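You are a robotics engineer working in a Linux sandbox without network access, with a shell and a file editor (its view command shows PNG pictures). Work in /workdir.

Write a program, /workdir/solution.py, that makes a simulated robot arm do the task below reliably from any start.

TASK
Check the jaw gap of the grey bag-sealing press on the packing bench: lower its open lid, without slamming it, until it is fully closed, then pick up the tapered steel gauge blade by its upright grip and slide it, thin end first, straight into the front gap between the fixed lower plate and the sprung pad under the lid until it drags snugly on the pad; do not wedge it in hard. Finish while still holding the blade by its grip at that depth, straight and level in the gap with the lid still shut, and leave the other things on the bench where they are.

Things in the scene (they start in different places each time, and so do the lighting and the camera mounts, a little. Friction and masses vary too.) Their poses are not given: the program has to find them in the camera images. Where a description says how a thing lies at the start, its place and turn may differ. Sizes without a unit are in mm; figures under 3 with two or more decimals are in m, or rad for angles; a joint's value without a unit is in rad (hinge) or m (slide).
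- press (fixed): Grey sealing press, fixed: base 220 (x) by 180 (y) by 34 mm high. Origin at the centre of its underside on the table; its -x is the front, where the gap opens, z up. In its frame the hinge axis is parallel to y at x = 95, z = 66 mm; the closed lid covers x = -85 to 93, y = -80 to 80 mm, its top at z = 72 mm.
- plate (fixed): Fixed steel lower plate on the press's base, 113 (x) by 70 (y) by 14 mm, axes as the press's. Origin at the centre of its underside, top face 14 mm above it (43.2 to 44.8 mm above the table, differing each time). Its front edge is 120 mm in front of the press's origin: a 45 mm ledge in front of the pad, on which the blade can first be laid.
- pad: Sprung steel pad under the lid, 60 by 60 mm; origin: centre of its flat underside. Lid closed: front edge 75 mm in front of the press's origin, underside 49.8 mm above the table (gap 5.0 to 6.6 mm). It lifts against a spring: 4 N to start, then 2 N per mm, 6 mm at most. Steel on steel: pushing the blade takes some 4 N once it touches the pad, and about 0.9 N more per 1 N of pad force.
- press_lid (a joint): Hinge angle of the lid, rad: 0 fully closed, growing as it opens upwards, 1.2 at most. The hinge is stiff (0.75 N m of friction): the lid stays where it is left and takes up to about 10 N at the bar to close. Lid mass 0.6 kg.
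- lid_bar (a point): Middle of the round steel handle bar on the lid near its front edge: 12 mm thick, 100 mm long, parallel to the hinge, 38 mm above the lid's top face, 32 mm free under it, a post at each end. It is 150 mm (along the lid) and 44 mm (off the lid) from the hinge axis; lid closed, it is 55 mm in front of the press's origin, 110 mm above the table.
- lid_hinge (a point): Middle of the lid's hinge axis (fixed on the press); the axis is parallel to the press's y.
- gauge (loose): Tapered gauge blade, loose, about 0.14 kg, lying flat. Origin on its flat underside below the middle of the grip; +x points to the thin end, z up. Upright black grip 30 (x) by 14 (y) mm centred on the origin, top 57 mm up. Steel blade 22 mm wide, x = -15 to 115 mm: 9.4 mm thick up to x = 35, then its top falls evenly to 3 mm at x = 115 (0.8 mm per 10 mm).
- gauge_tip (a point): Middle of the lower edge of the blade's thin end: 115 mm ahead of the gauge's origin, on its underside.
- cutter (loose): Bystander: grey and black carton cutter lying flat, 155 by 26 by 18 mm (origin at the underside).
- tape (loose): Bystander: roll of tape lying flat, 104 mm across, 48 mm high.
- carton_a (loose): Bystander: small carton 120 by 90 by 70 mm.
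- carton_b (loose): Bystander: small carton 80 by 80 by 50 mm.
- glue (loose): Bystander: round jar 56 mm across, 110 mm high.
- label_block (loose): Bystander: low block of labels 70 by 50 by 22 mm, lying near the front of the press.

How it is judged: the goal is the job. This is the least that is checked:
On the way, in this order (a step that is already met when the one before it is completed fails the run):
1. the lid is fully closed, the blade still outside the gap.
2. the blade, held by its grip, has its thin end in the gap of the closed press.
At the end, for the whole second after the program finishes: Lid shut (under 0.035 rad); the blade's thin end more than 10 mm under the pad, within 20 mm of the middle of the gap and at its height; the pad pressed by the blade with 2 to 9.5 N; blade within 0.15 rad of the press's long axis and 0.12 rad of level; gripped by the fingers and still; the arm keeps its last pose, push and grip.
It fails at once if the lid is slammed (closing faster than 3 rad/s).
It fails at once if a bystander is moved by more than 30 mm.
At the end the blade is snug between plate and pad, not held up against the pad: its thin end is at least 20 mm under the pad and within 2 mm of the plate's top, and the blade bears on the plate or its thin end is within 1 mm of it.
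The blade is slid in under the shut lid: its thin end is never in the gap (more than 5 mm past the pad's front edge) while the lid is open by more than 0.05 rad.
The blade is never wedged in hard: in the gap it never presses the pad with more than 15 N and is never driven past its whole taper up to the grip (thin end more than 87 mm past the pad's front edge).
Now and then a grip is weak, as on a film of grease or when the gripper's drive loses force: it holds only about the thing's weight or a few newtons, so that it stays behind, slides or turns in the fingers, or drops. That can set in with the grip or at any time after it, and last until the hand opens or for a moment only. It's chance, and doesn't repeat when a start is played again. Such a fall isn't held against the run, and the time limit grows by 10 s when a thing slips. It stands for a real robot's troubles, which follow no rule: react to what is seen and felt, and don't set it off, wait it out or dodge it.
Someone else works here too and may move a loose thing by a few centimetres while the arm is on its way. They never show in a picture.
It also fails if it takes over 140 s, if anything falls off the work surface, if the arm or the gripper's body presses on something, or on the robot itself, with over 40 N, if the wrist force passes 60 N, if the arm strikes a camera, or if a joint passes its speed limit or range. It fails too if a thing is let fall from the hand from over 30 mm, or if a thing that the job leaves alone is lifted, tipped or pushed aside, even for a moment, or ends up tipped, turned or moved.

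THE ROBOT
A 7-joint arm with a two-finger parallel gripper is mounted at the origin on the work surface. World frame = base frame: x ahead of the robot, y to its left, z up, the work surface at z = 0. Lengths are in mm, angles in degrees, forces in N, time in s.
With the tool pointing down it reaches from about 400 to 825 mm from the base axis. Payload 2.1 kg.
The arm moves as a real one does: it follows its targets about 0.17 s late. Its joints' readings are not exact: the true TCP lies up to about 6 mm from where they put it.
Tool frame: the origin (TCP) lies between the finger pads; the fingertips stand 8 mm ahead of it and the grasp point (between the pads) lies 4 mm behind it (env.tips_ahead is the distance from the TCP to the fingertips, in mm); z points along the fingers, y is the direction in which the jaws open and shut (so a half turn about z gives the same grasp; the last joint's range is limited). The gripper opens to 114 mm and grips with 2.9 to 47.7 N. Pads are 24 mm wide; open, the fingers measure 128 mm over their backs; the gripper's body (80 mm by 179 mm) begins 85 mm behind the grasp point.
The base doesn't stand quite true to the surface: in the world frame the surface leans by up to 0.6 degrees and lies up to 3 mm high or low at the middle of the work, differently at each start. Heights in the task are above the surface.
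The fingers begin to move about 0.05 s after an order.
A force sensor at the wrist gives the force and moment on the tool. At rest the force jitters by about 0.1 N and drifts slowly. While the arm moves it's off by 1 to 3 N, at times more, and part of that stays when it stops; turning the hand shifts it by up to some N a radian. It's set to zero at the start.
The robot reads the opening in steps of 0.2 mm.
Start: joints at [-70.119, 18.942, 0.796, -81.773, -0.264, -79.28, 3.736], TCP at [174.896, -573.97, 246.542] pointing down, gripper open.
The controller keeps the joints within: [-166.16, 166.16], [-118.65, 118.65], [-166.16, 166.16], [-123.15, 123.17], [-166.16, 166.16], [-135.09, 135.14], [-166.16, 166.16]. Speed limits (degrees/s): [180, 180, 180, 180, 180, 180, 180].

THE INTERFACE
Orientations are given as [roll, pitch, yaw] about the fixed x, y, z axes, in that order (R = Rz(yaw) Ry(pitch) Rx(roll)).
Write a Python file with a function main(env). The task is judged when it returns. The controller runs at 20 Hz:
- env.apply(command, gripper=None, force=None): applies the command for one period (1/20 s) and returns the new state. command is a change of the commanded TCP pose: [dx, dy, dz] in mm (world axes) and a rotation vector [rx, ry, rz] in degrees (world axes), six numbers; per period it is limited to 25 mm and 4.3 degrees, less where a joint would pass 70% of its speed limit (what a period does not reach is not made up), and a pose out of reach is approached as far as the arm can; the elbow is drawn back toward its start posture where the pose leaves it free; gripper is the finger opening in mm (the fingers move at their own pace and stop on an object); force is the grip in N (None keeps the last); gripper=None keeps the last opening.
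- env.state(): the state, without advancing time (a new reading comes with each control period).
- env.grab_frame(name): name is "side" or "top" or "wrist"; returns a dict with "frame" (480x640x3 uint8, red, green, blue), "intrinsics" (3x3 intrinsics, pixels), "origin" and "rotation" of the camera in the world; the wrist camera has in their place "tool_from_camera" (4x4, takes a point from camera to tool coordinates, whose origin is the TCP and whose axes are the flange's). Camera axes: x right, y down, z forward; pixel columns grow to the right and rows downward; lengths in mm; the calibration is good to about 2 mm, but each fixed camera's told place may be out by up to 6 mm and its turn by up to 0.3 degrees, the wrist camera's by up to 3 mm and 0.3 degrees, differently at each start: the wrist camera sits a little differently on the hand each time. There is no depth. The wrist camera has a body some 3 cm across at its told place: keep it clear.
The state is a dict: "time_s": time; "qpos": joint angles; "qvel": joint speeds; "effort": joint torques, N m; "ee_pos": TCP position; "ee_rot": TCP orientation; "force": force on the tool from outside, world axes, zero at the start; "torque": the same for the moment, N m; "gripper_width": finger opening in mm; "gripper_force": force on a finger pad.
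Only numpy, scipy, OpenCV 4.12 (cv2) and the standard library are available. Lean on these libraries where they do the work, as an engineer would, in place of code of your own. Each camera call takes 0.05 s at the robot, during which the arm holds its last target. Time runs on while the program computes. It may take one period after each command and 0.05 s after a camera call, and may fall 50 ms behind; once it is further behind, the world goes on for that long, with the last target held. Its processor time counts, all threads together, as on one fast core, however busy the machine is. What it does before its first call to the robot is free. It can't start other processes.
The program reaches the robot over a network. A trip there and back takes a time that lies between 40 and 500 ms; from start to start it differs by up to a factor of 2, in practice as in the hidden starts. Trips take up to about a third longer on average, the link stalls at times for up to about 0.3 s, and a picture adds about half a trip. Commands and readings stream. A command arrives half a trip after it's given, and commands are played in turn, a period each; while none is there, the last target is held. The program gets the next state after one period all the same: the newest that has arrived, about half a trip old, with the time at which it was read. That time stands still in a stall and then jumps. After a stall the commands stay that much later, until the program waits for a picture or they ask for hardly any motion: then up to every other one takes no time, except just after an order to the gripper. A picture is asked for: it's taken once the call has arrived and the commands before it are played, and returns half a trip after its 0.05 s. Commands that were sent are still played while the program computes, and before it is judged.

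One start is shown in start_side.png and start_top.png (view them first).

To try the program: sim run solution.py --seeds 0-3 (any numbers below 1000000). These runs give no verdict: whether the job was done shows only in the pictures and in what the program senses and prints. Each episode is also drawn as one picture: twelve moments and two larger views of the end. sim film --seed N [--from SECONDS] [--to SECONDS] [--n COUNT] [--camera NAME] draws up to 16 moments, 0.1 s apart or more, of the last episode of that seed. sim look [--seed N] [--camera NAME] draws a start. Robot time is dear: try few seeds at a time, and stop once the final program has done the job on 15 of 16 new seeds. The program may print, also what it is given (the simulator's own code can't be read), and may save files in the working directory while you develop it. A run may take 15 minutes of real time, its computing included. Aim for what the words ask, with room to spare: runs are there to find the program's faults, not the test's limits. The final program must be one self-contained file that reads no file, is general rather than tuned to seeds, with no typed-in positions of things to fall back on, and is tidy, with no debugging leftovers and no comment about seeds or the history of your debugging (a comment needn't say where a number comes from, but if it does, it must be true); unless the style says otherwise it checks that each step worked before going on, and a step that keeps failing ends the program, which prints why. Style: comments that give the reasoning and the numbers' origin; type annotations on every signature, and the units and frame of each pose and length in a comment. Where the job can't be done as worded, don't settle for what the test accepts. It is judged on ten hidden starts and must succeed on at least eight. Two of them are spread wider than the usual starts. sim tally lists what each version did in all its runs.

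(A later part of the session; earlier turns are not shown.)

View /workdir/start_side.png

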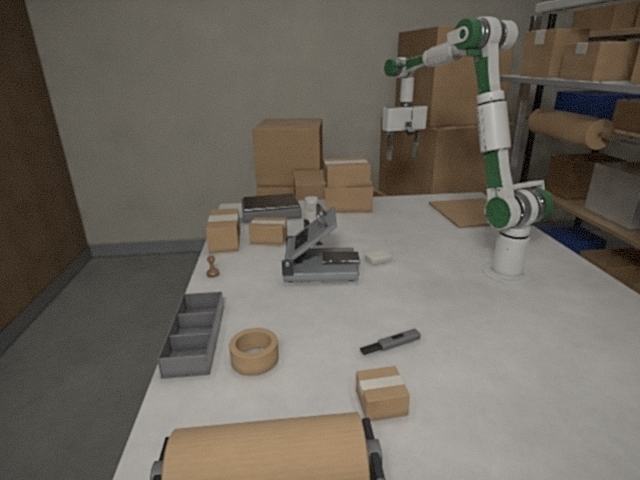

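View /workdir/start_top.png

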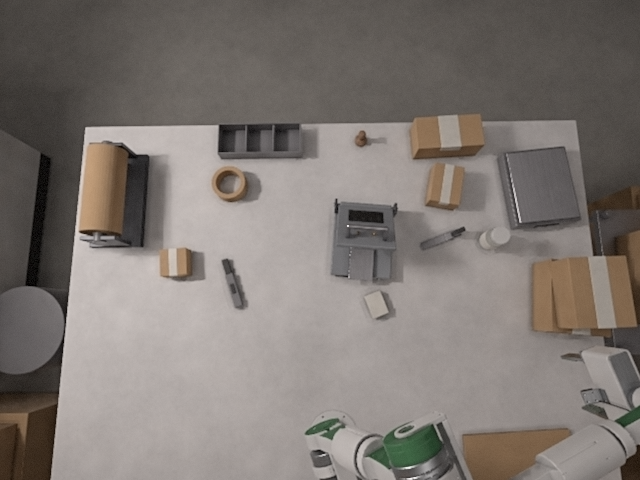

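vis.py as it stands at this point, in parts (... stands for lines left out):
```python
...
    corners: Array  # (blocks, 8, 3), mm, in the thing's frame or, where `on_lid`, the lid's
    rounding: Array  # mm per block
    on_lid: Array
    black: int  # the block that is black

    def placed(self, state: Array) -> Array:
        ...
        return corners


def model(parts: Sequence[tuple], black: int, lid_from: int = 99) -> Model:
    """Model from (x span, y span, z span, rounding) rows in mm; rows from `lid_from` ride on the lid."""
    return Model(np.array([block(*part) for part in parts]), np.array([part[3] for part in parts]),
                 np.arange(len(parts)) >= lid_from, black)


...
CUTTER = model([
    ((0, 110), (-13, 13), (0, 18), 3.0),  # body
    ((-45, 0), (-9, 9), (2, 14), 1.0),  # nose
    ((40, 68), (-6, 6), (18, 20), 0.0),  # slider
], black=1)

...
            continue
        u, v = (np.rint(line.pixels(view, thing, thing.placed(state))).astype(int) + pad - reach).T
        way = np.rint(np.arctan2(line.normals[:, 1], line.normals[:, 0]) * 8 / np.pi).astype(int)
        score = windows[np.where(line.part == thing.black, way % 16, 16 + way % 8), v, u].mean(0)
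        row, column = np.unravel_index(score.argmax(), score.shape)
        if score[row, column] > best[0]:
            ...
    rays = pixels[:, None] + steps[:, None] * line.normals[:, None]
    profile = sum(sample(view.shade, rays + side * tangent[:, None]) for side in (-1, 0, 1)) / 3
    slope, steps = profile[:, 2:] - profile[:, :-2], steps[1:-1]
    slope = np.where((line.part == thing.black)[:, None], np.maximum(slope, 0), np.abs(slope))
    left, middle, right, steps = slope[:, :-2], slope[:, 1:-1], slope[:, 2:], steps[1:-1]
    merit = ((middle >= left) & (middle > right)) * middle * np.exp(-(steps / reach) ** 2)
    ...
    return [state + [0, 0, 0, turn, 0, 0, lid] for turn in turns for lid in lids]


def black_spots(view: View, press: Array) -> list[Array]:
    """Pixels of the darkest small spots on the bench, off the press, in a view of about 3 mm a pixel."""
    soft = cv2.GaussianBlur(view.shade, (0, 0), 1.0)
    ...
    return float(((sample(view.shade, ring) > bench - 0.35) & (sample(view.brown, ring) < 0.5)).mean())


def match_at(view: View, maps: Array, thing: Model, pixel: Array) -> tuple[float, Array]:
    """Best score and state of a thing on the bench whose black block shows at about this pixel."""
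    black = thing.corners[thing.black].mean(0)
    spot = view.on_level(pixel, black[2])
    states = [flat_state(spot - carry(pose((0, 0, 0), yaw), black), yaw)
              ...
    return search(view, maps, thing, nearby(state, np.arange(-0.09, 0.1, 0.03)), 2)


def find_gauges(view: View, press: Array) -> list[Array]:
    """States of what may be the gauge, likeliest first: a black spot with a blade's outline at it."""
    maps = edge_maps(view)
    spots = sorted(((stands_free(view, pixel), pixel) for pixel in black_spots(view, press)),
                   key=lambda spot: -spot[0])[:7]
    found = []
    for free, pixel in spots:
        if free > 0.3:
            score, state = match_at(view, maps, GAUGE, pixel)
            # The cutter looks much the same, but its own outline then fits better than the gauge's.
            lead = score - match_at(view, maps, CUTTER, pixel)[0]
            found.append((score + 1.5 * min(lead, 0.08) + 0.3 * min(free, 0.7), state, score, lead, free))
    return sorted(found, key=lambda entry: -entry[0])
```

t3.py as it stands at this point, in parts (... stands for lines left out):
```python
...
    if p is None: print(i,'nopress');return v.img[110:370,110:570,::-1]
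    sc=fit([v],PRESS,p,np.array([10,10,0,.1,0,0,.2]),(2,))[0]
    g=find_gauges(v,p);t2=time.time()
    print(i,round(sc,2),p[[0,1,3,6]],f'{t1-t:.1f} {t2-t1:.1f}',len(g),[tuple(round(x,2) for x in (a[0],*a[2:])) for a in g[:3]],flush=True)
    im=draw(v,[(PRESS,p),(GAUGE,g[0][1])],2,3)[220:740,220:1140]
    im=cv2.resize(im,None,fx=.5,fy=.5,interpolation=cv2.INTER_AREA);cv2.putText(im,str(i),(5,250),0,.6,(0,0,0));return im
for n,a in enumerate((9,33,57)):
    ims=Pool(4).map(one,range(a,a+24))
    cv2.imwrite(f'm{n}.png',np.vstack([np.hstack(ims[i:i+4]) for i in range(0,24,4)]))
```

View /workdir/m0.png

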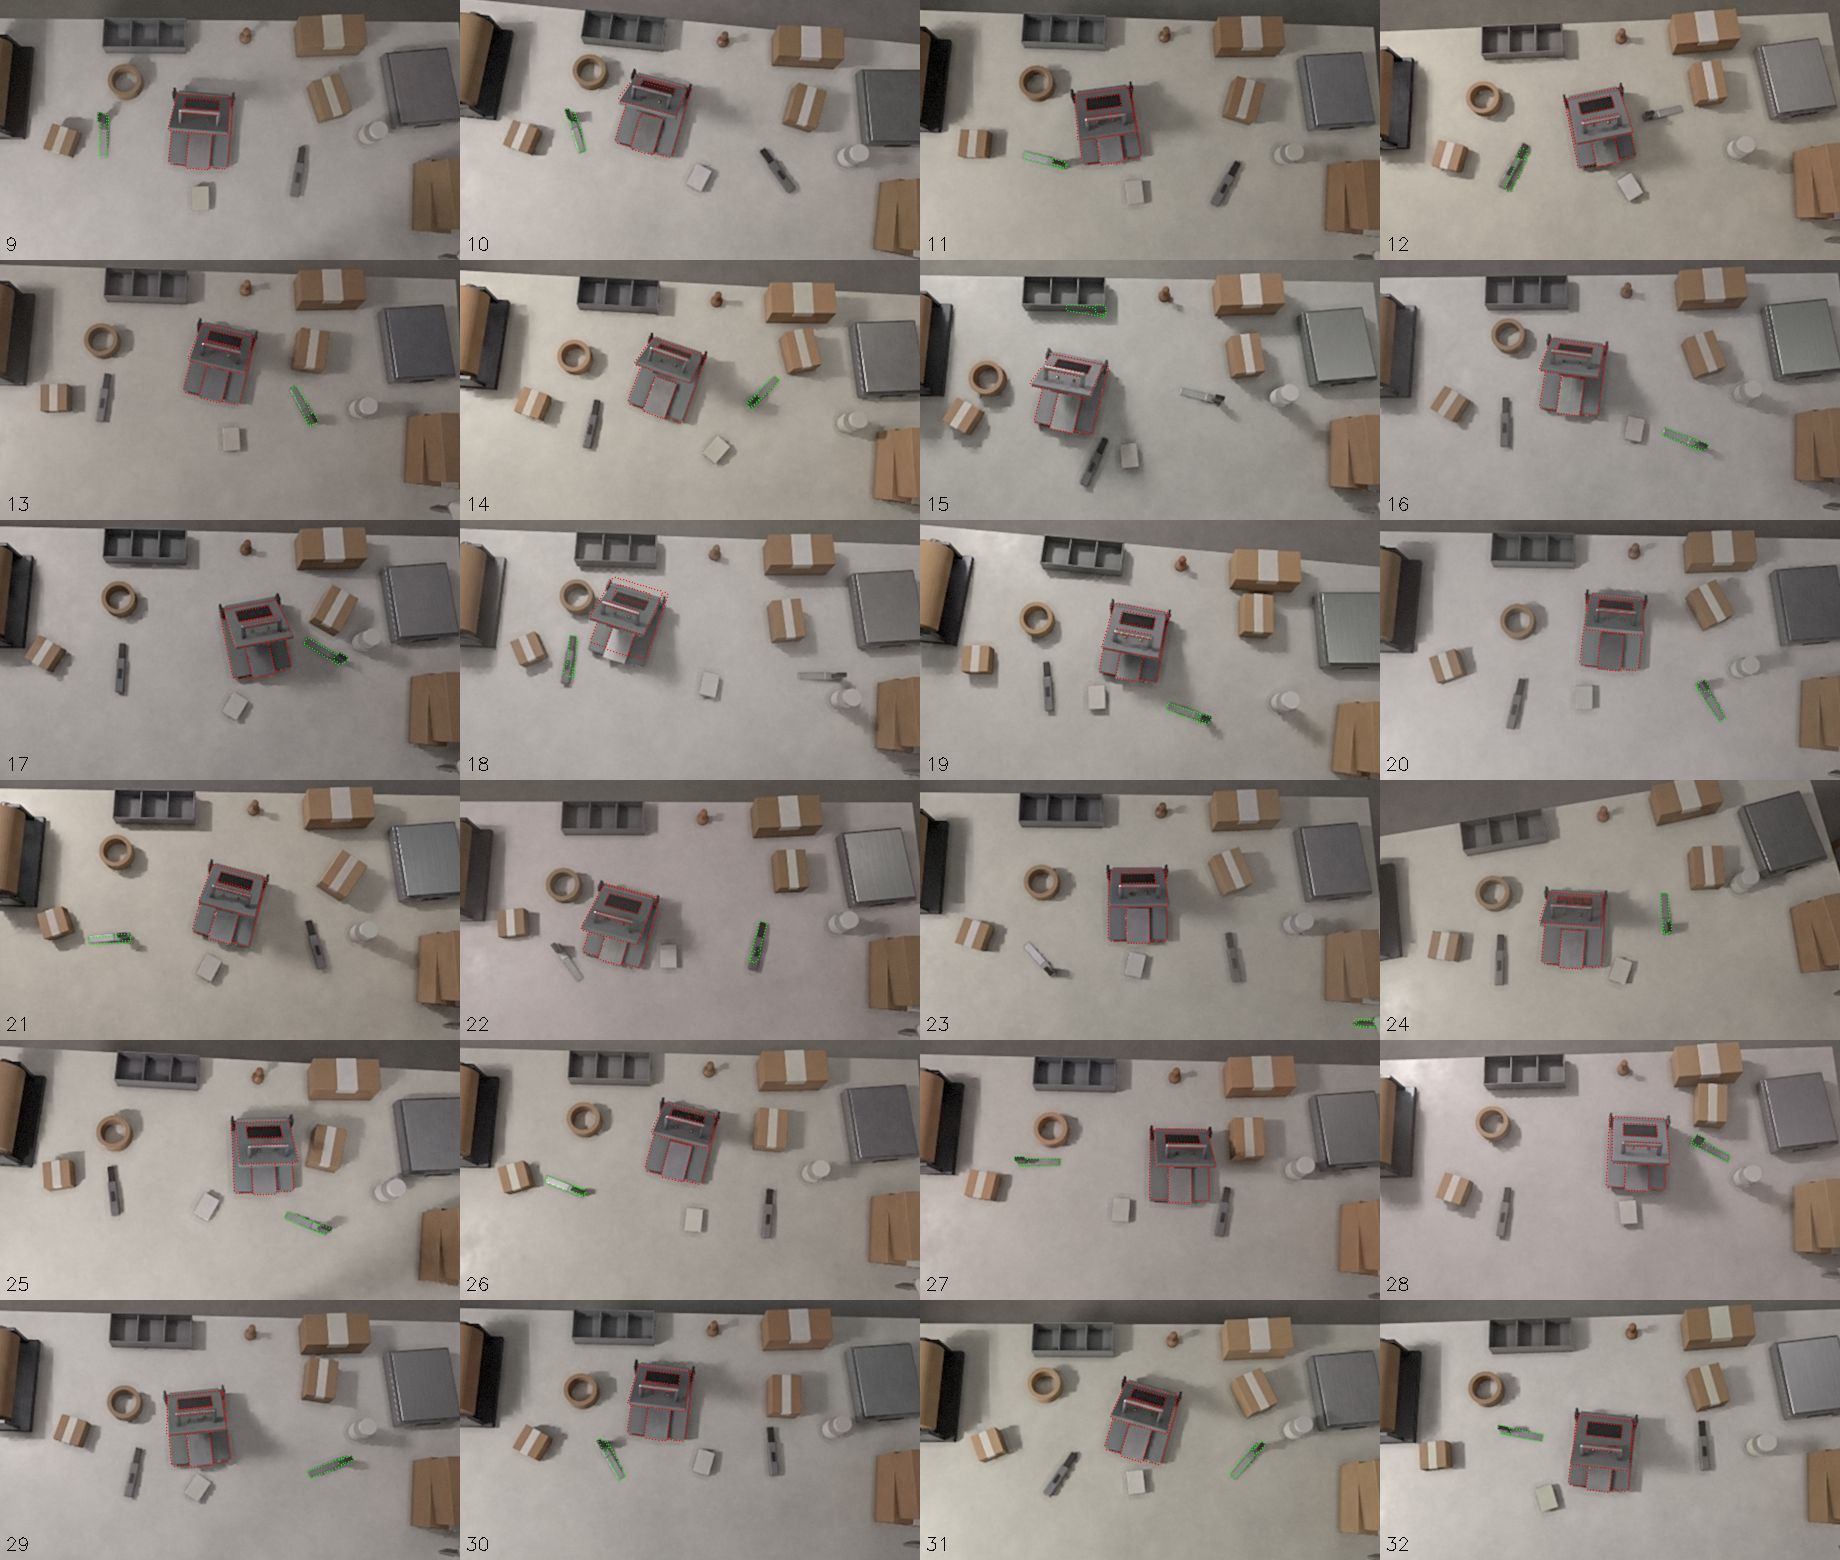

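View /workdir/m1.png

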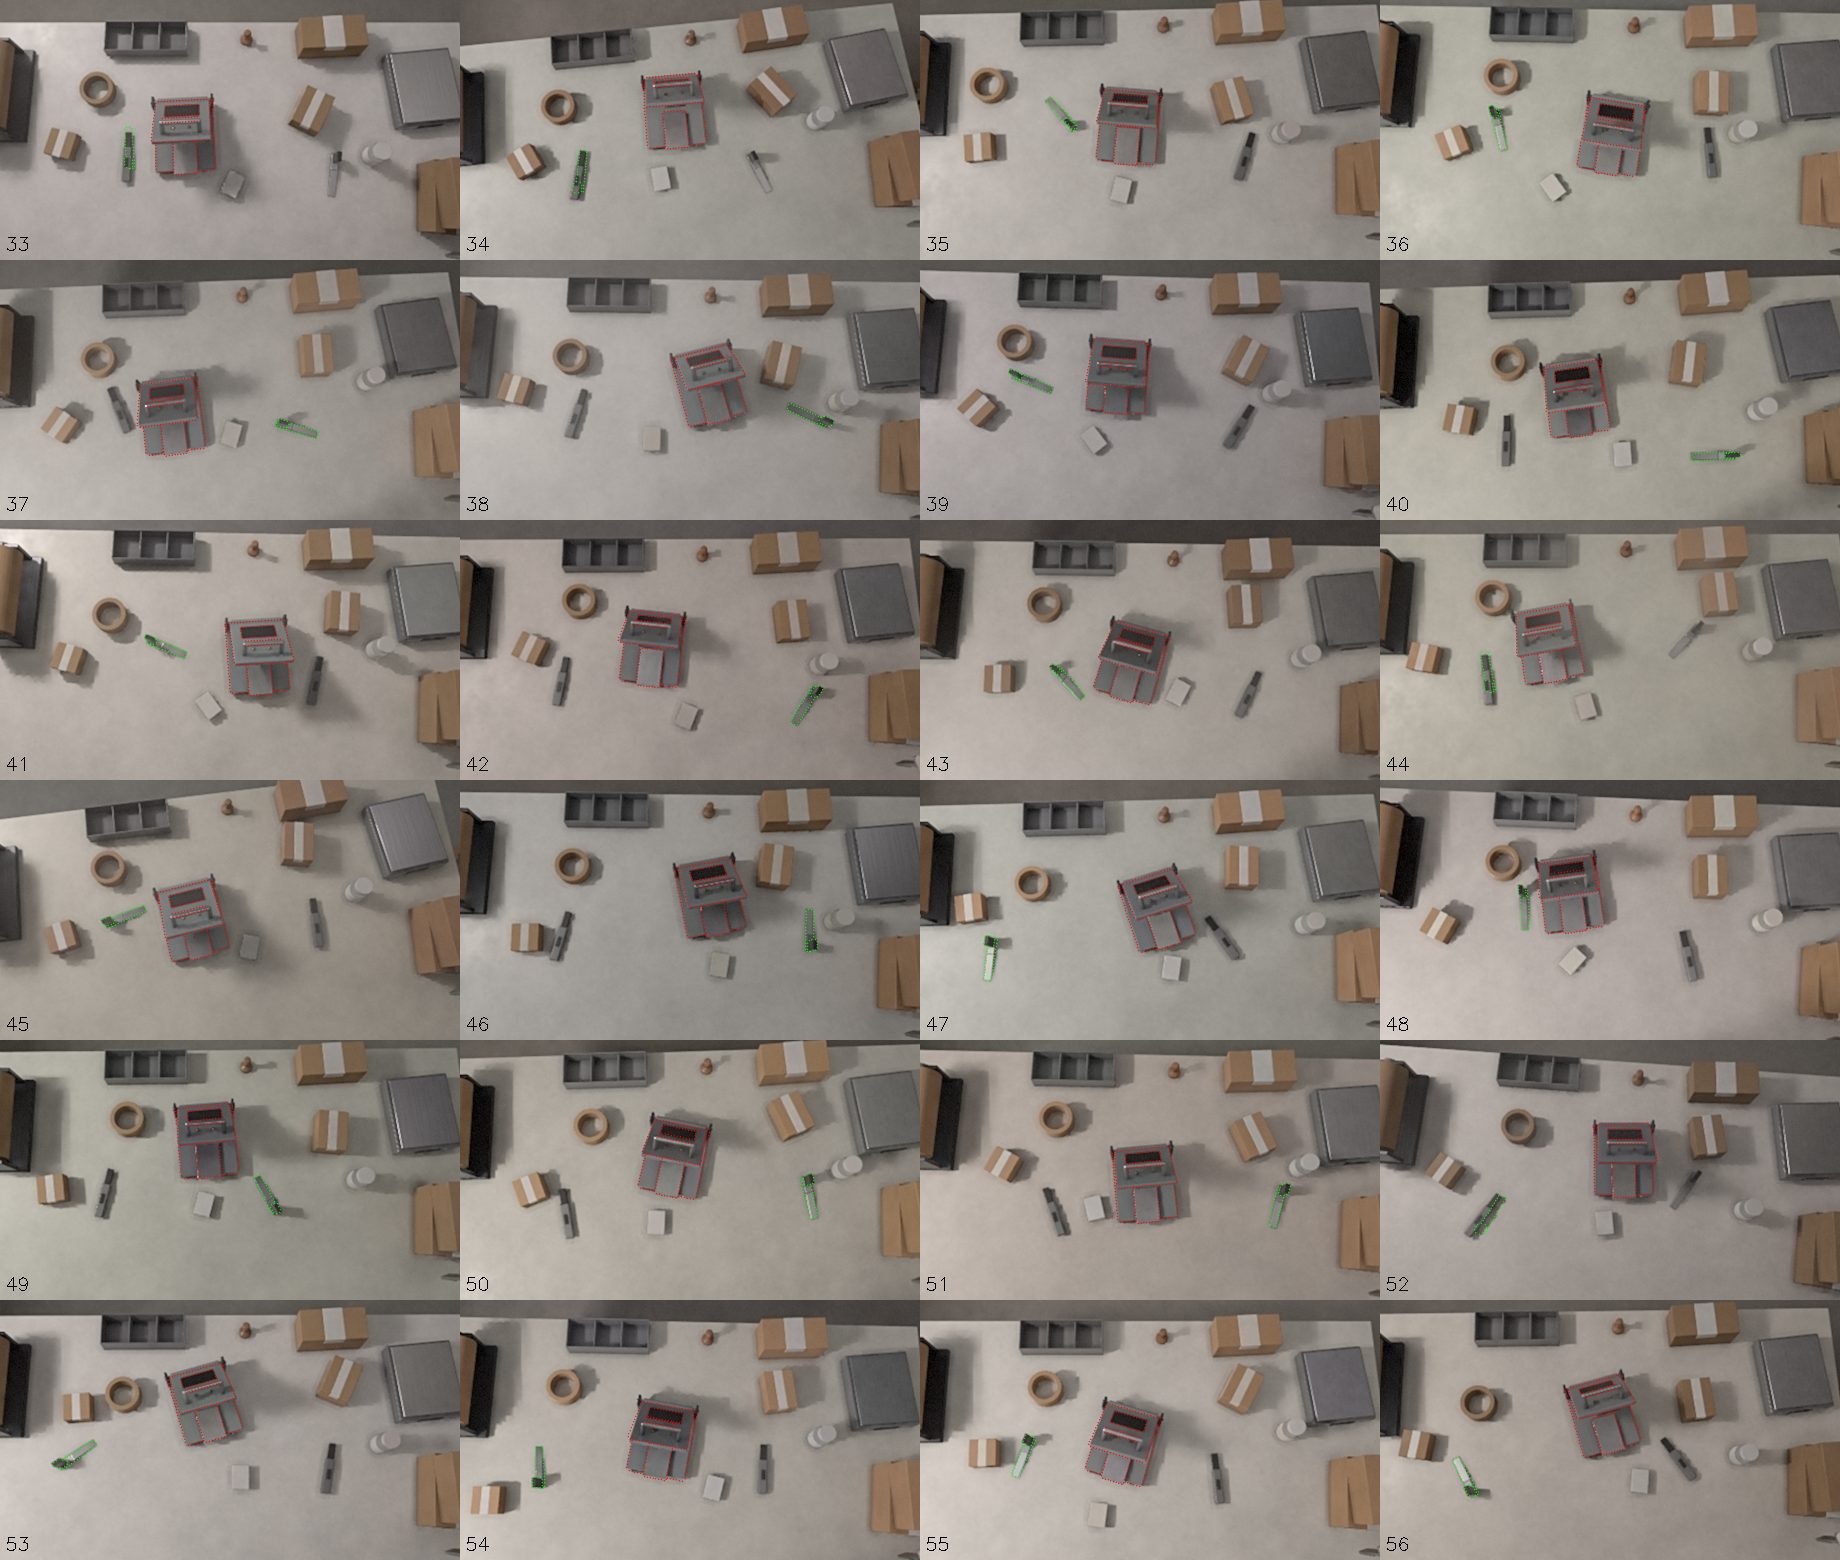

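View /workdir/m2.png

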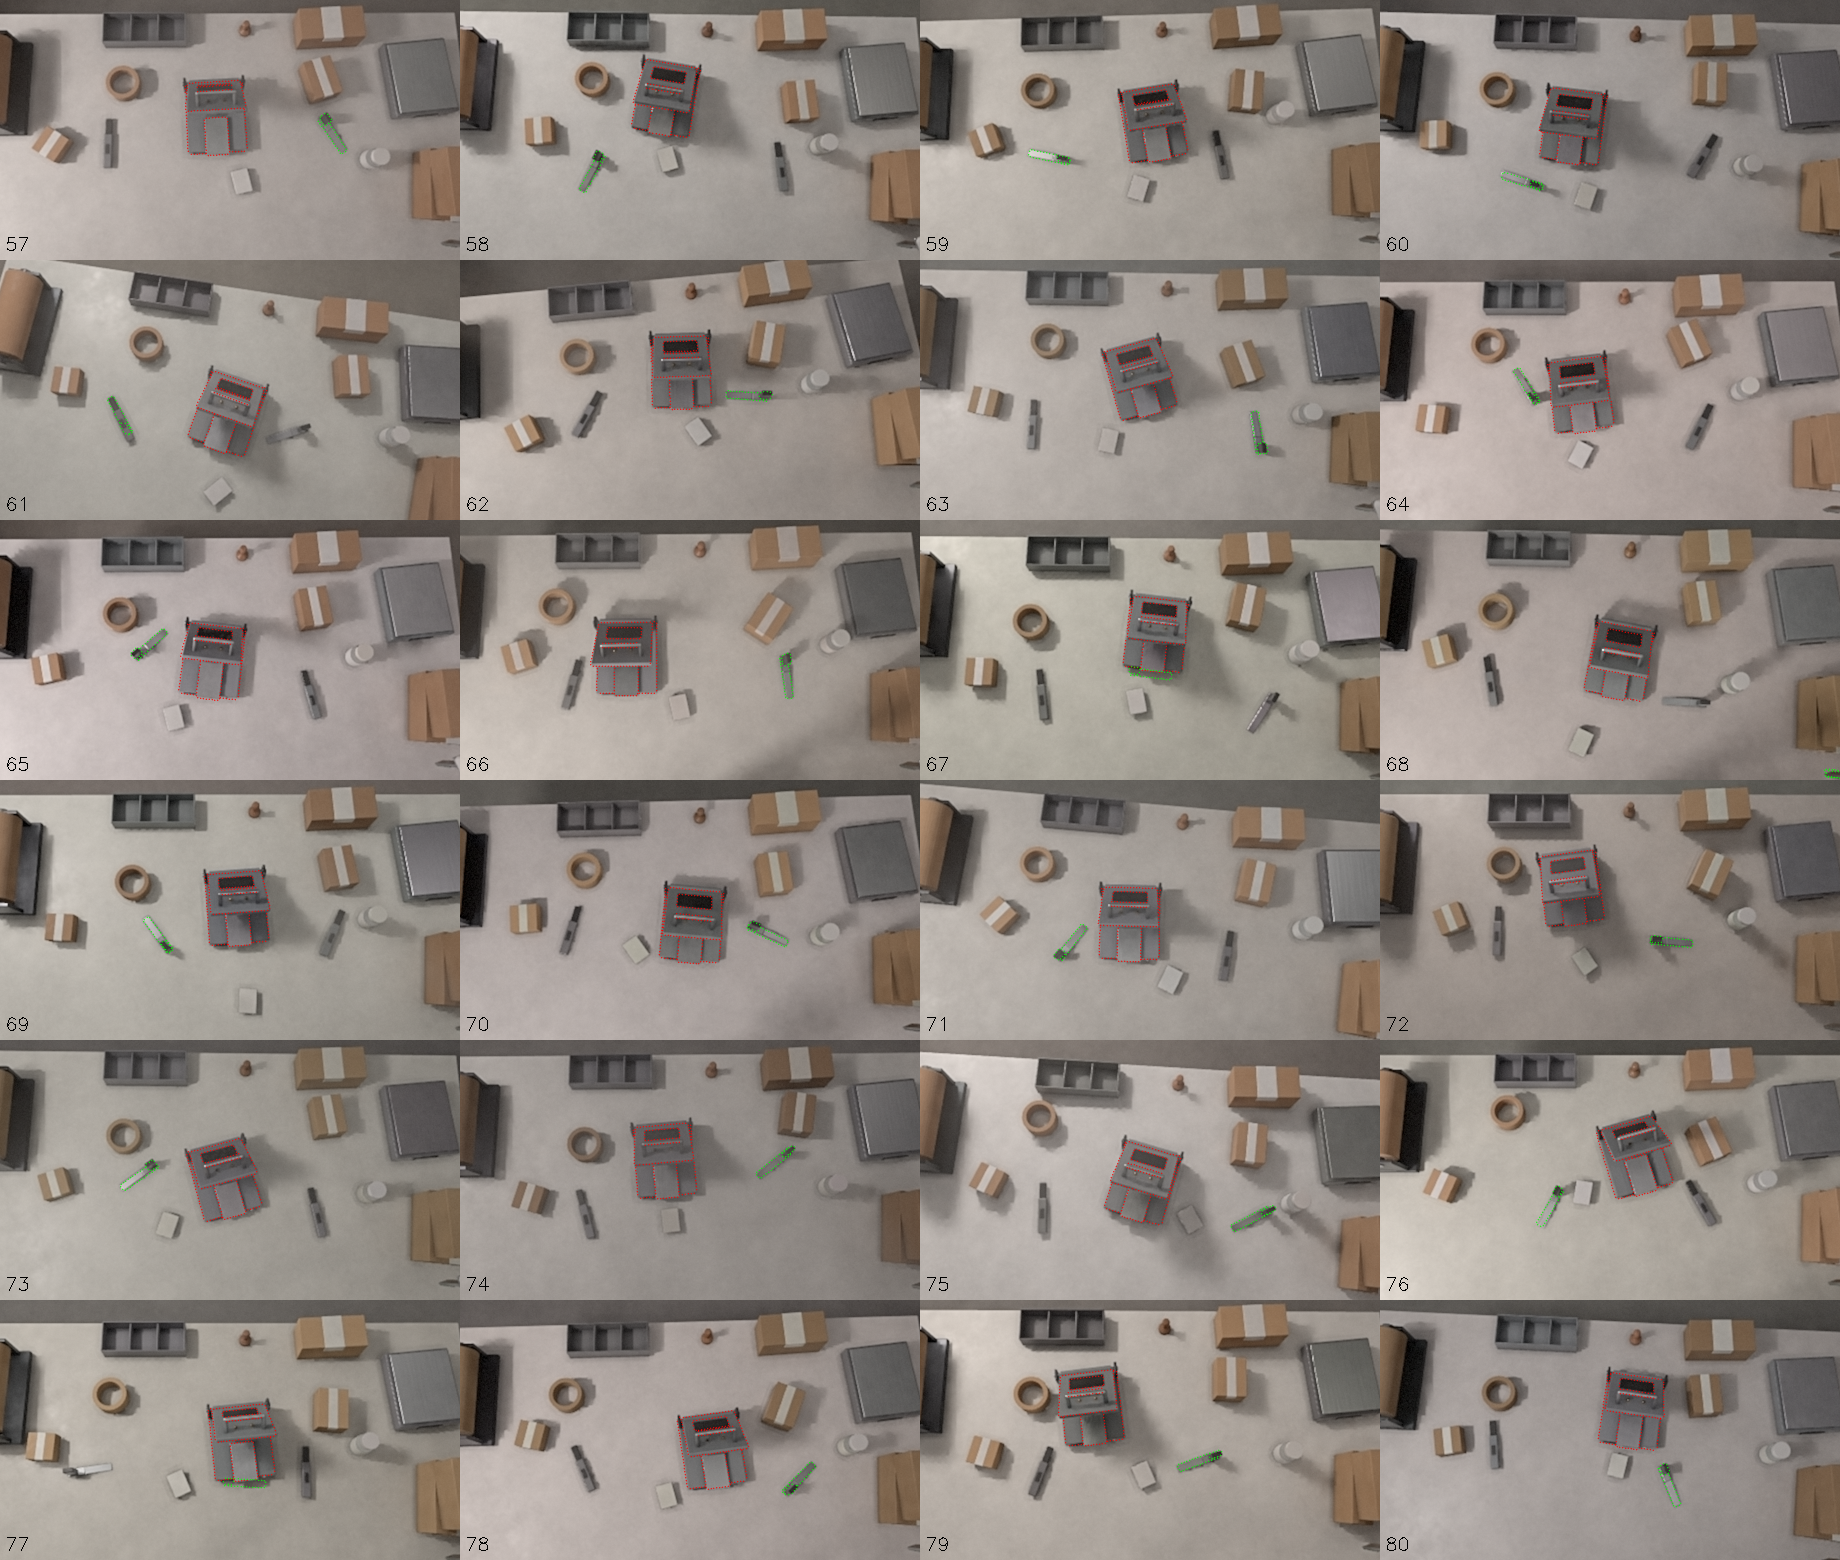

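```bash
cd /workdir; python3 - <<'E'
s=open('vis.py').read()
s=s.replace("black: int  # the block that is black","black: Array  # True for the blocks that are black")
s=s.replace("black: int, lid_from","black: Sequence[int], lid_from").replace("np.arange(len(parts)) >= lid_from, black)","np.arange(len(parts)) >= lid_from, np.isin(np.arange(len(parts)), black))")
s=s.replace("black=3,","black=[3],").replace("black=2)","black=[2])").replace("black=1)","black=[1, 2])")
s=s.replace("(18, 20), 0.0)","(18.5, 20), 0.0)")
s=s.replace("np.where(line.part == thing.black,","np.where(thing.black[line.part],").replace("(line.part == thing.black)[:, None]","thing.black[line.part, None]")
s=s.replace("thing.corners[thing.black].mean(0)","thing.corners[thing.black][0].mean(0)")
a=s.index('def black_spots');b=s.index('def match_at')
s=s[:a]+'''def cover(view: View, blocks: Sequence[Array], margin: int) -> Array:
    """Mask of the pixels within `margin` pixels of these blocks (world corners, mm)."""
    mask = np.zeros(view.shade.shape, np.uint8)
    for corners in blocks:
        cv2.fillConvexPoly(mask, cv2.convexHull(view.project(corners)[0].astype(np.int32)), 1)
    return cv2.dilate(mask, np.ones((2 * margin + 1, 2 * margin + 1), np.uint8)) > 0


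def bare_share(view: View, points: Array, taken: Array) -> float:
    """Share of world points (mm) that look like bare bench, if perhaps in shadow, and are not `taken`."""
    pixels = view.project(points)[0][None]
    bench = np.percentile(view.shade[::4, ::4], 70)
    return float(((sample(view.shade, pixels) > bench - 0.35)
                  & (sample(view.brown + taken, pixels) < 0.5)).mean())


'''+s[b:]
a=s.index('def find_gauges')
s=s[:a]+'''def find_gauges(view: View, press: Array) -> list[Array]:
    """States of what may be the gauge, likeliest first, in a view of about 3 mm a pixel."""
    posts = carry(pose(press[:3], press[3]), block((75, 115), (-100, 100), (0, 85)))  # the hinge's, black too
    taken = cover(view, [*PRESS.placed(press), posts, *view.hand], 3)
    soft = cv2.GaussianBlur(view.shade, (0, 0), 1.0)
    darkness = cv2.morphologyEx(soft, cv2.MORPH_BLACKHAT, np.ones((21, 21), np.uint8))
    darkness *= bench_mask(view, 30.0) & ~taken & (cv2.blur(view.brown, (9, 9)) < 0.4)

    # Small black spots with bench round them: the gauge's grip, the cutter's nose and slider, shadows.
    turns = np.linspace(0, 2 * np.pi, 48, endpoint=False)
    ring = 45 * np.column_stack([np.cos(turns), np.sin(turns), 0 * turns])
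    spots = [(darkness[int(pixel[1]), int(pixel[0])] * bare_share(view, view.on_level(pixel, 0) + ring, taken) ** 2,
              pixel) for pixel in peaks(darkness - 0.3, 9, 40)]
    spots = [pixel for _, pixel in sorted(spots, key=lambda spot: -spot[0])[:8]]
    if not spots:
        return []

    maps = edge_maps(view)
    beside = np.array([(x, y, 0) for x in range(30, 130, 8) for y in (-22, 22)] + [(130, y, 0) for y in (-8, 0, 8)])
    gauges = [match_at(view, maps, GAUGE, pixel) for pixel in spots]
    cutters = [match_at(view, maps, CUTTER, pixel) for pixel in spots]
    # The cutter looks much like the gauge, but its own outline fits it better. There is only one.
    _, cutter = max(((2 * own - other, state) for (own, state), (other, _) in zip(cutters, gauges)),
                    key=lambda entry: entry[0])
    cutter_middle = carry(pose(cutter[:3], cutter[3]), (30, 0, 0))
    ranked = []
    for score, state in gauges:
        frame = pose(state[:3], state[3])
        on_cutter = np.linalg.norm(carry(frame, (50, 0, 0)) - cutter_middle) < 55
        ranked.append((score + 0.3 * bare_share(view, carry(frame, beside), taken) - 0.2 * on_cutter, state))
    found: list[Array] = []
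    for _, state in sorted(ranked, key=lambda entry: -entry[0]):
        if all(np.linalg.norm(state[:2] - other[:2]) > 80 for other in found):
            found.append(state)
    return found
'''
open('vis.py','w').write(s)
s=open('t3.py').read()
s=s.replace("v=mk(f);","v=mk(f);v.hand=carry(T([175,-574,246],[180,0,-73]),[block((-45,85),(-95,95),(-250,12))]);")
s=s.replace(",[tuple(round(x,2) for x in (a[0],*a[2:])) for a in g[:3]]","").replace("(GAUGE,g[0][1])]","(GAUGE,g[0]),(GAUGE,g[1])]")
s=s.replace("for n,a in enumerate((9,33,57)):\n    ims=Pool(4).map(one,range(a,a+24))\n    cv2.imwrite(f'm{n}.png',np.vstack([np.hstack(ims[i:i+4]) for i in range(0,24,4)]))","""ims=Pool(4).map(one,range(9,81))
hard=[12,15,18,22,23,33,34,44,52,61,67,68,77,64,48,38,75,11,21,16,74,76,46,51]
cv2.imwrite('m.png',np.vstack([np.hstack([ims[k-9] for k in hard[i:i+4]]) for i in range(0,24,4)]))
rest=[im[40:250,40:430] for k,im in zip(range(9,81),ims) if k not in hard]
cv2.imwrite('m2.png',np.vstack([np.hstack(rest[i:i+6]) for i in range(0,48,6)]))""")
open('t3.py','w').write(s)
E
export OMP_NUM_THREADS=1 OPENBLAS_NUM_THREADS=1; python3 t3.py | sort -n | head -8
```

View /workdir/m.png

View /workdir/m2.png

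```text
9 0.84 [553.371  64.591  -0.066   0.754] 1.6 2.4 5
10 0.73 [599.511  91.695  -0.249   0.892] 0.9 2.3 5
11 0.77 [568.566 107.965   0.166   0.55 ] 0.9 2.3 4
12 0.64 [566.214   8.199   0.236   0.537] 0.8 2.4 6
13 0.75 [638.19    9.123  -0.22    0.659] 1.0 2.5 5
14 0.69 [589.033  47.493  -0.32    0.858] 1.7 2.5 5
15 0.69 [541.294 216.792  -0.196   0.829] 1.0 2.4 5
16 0.77 [596.071  88.827  -0.115   0.805] 0.9 2.5 5
```

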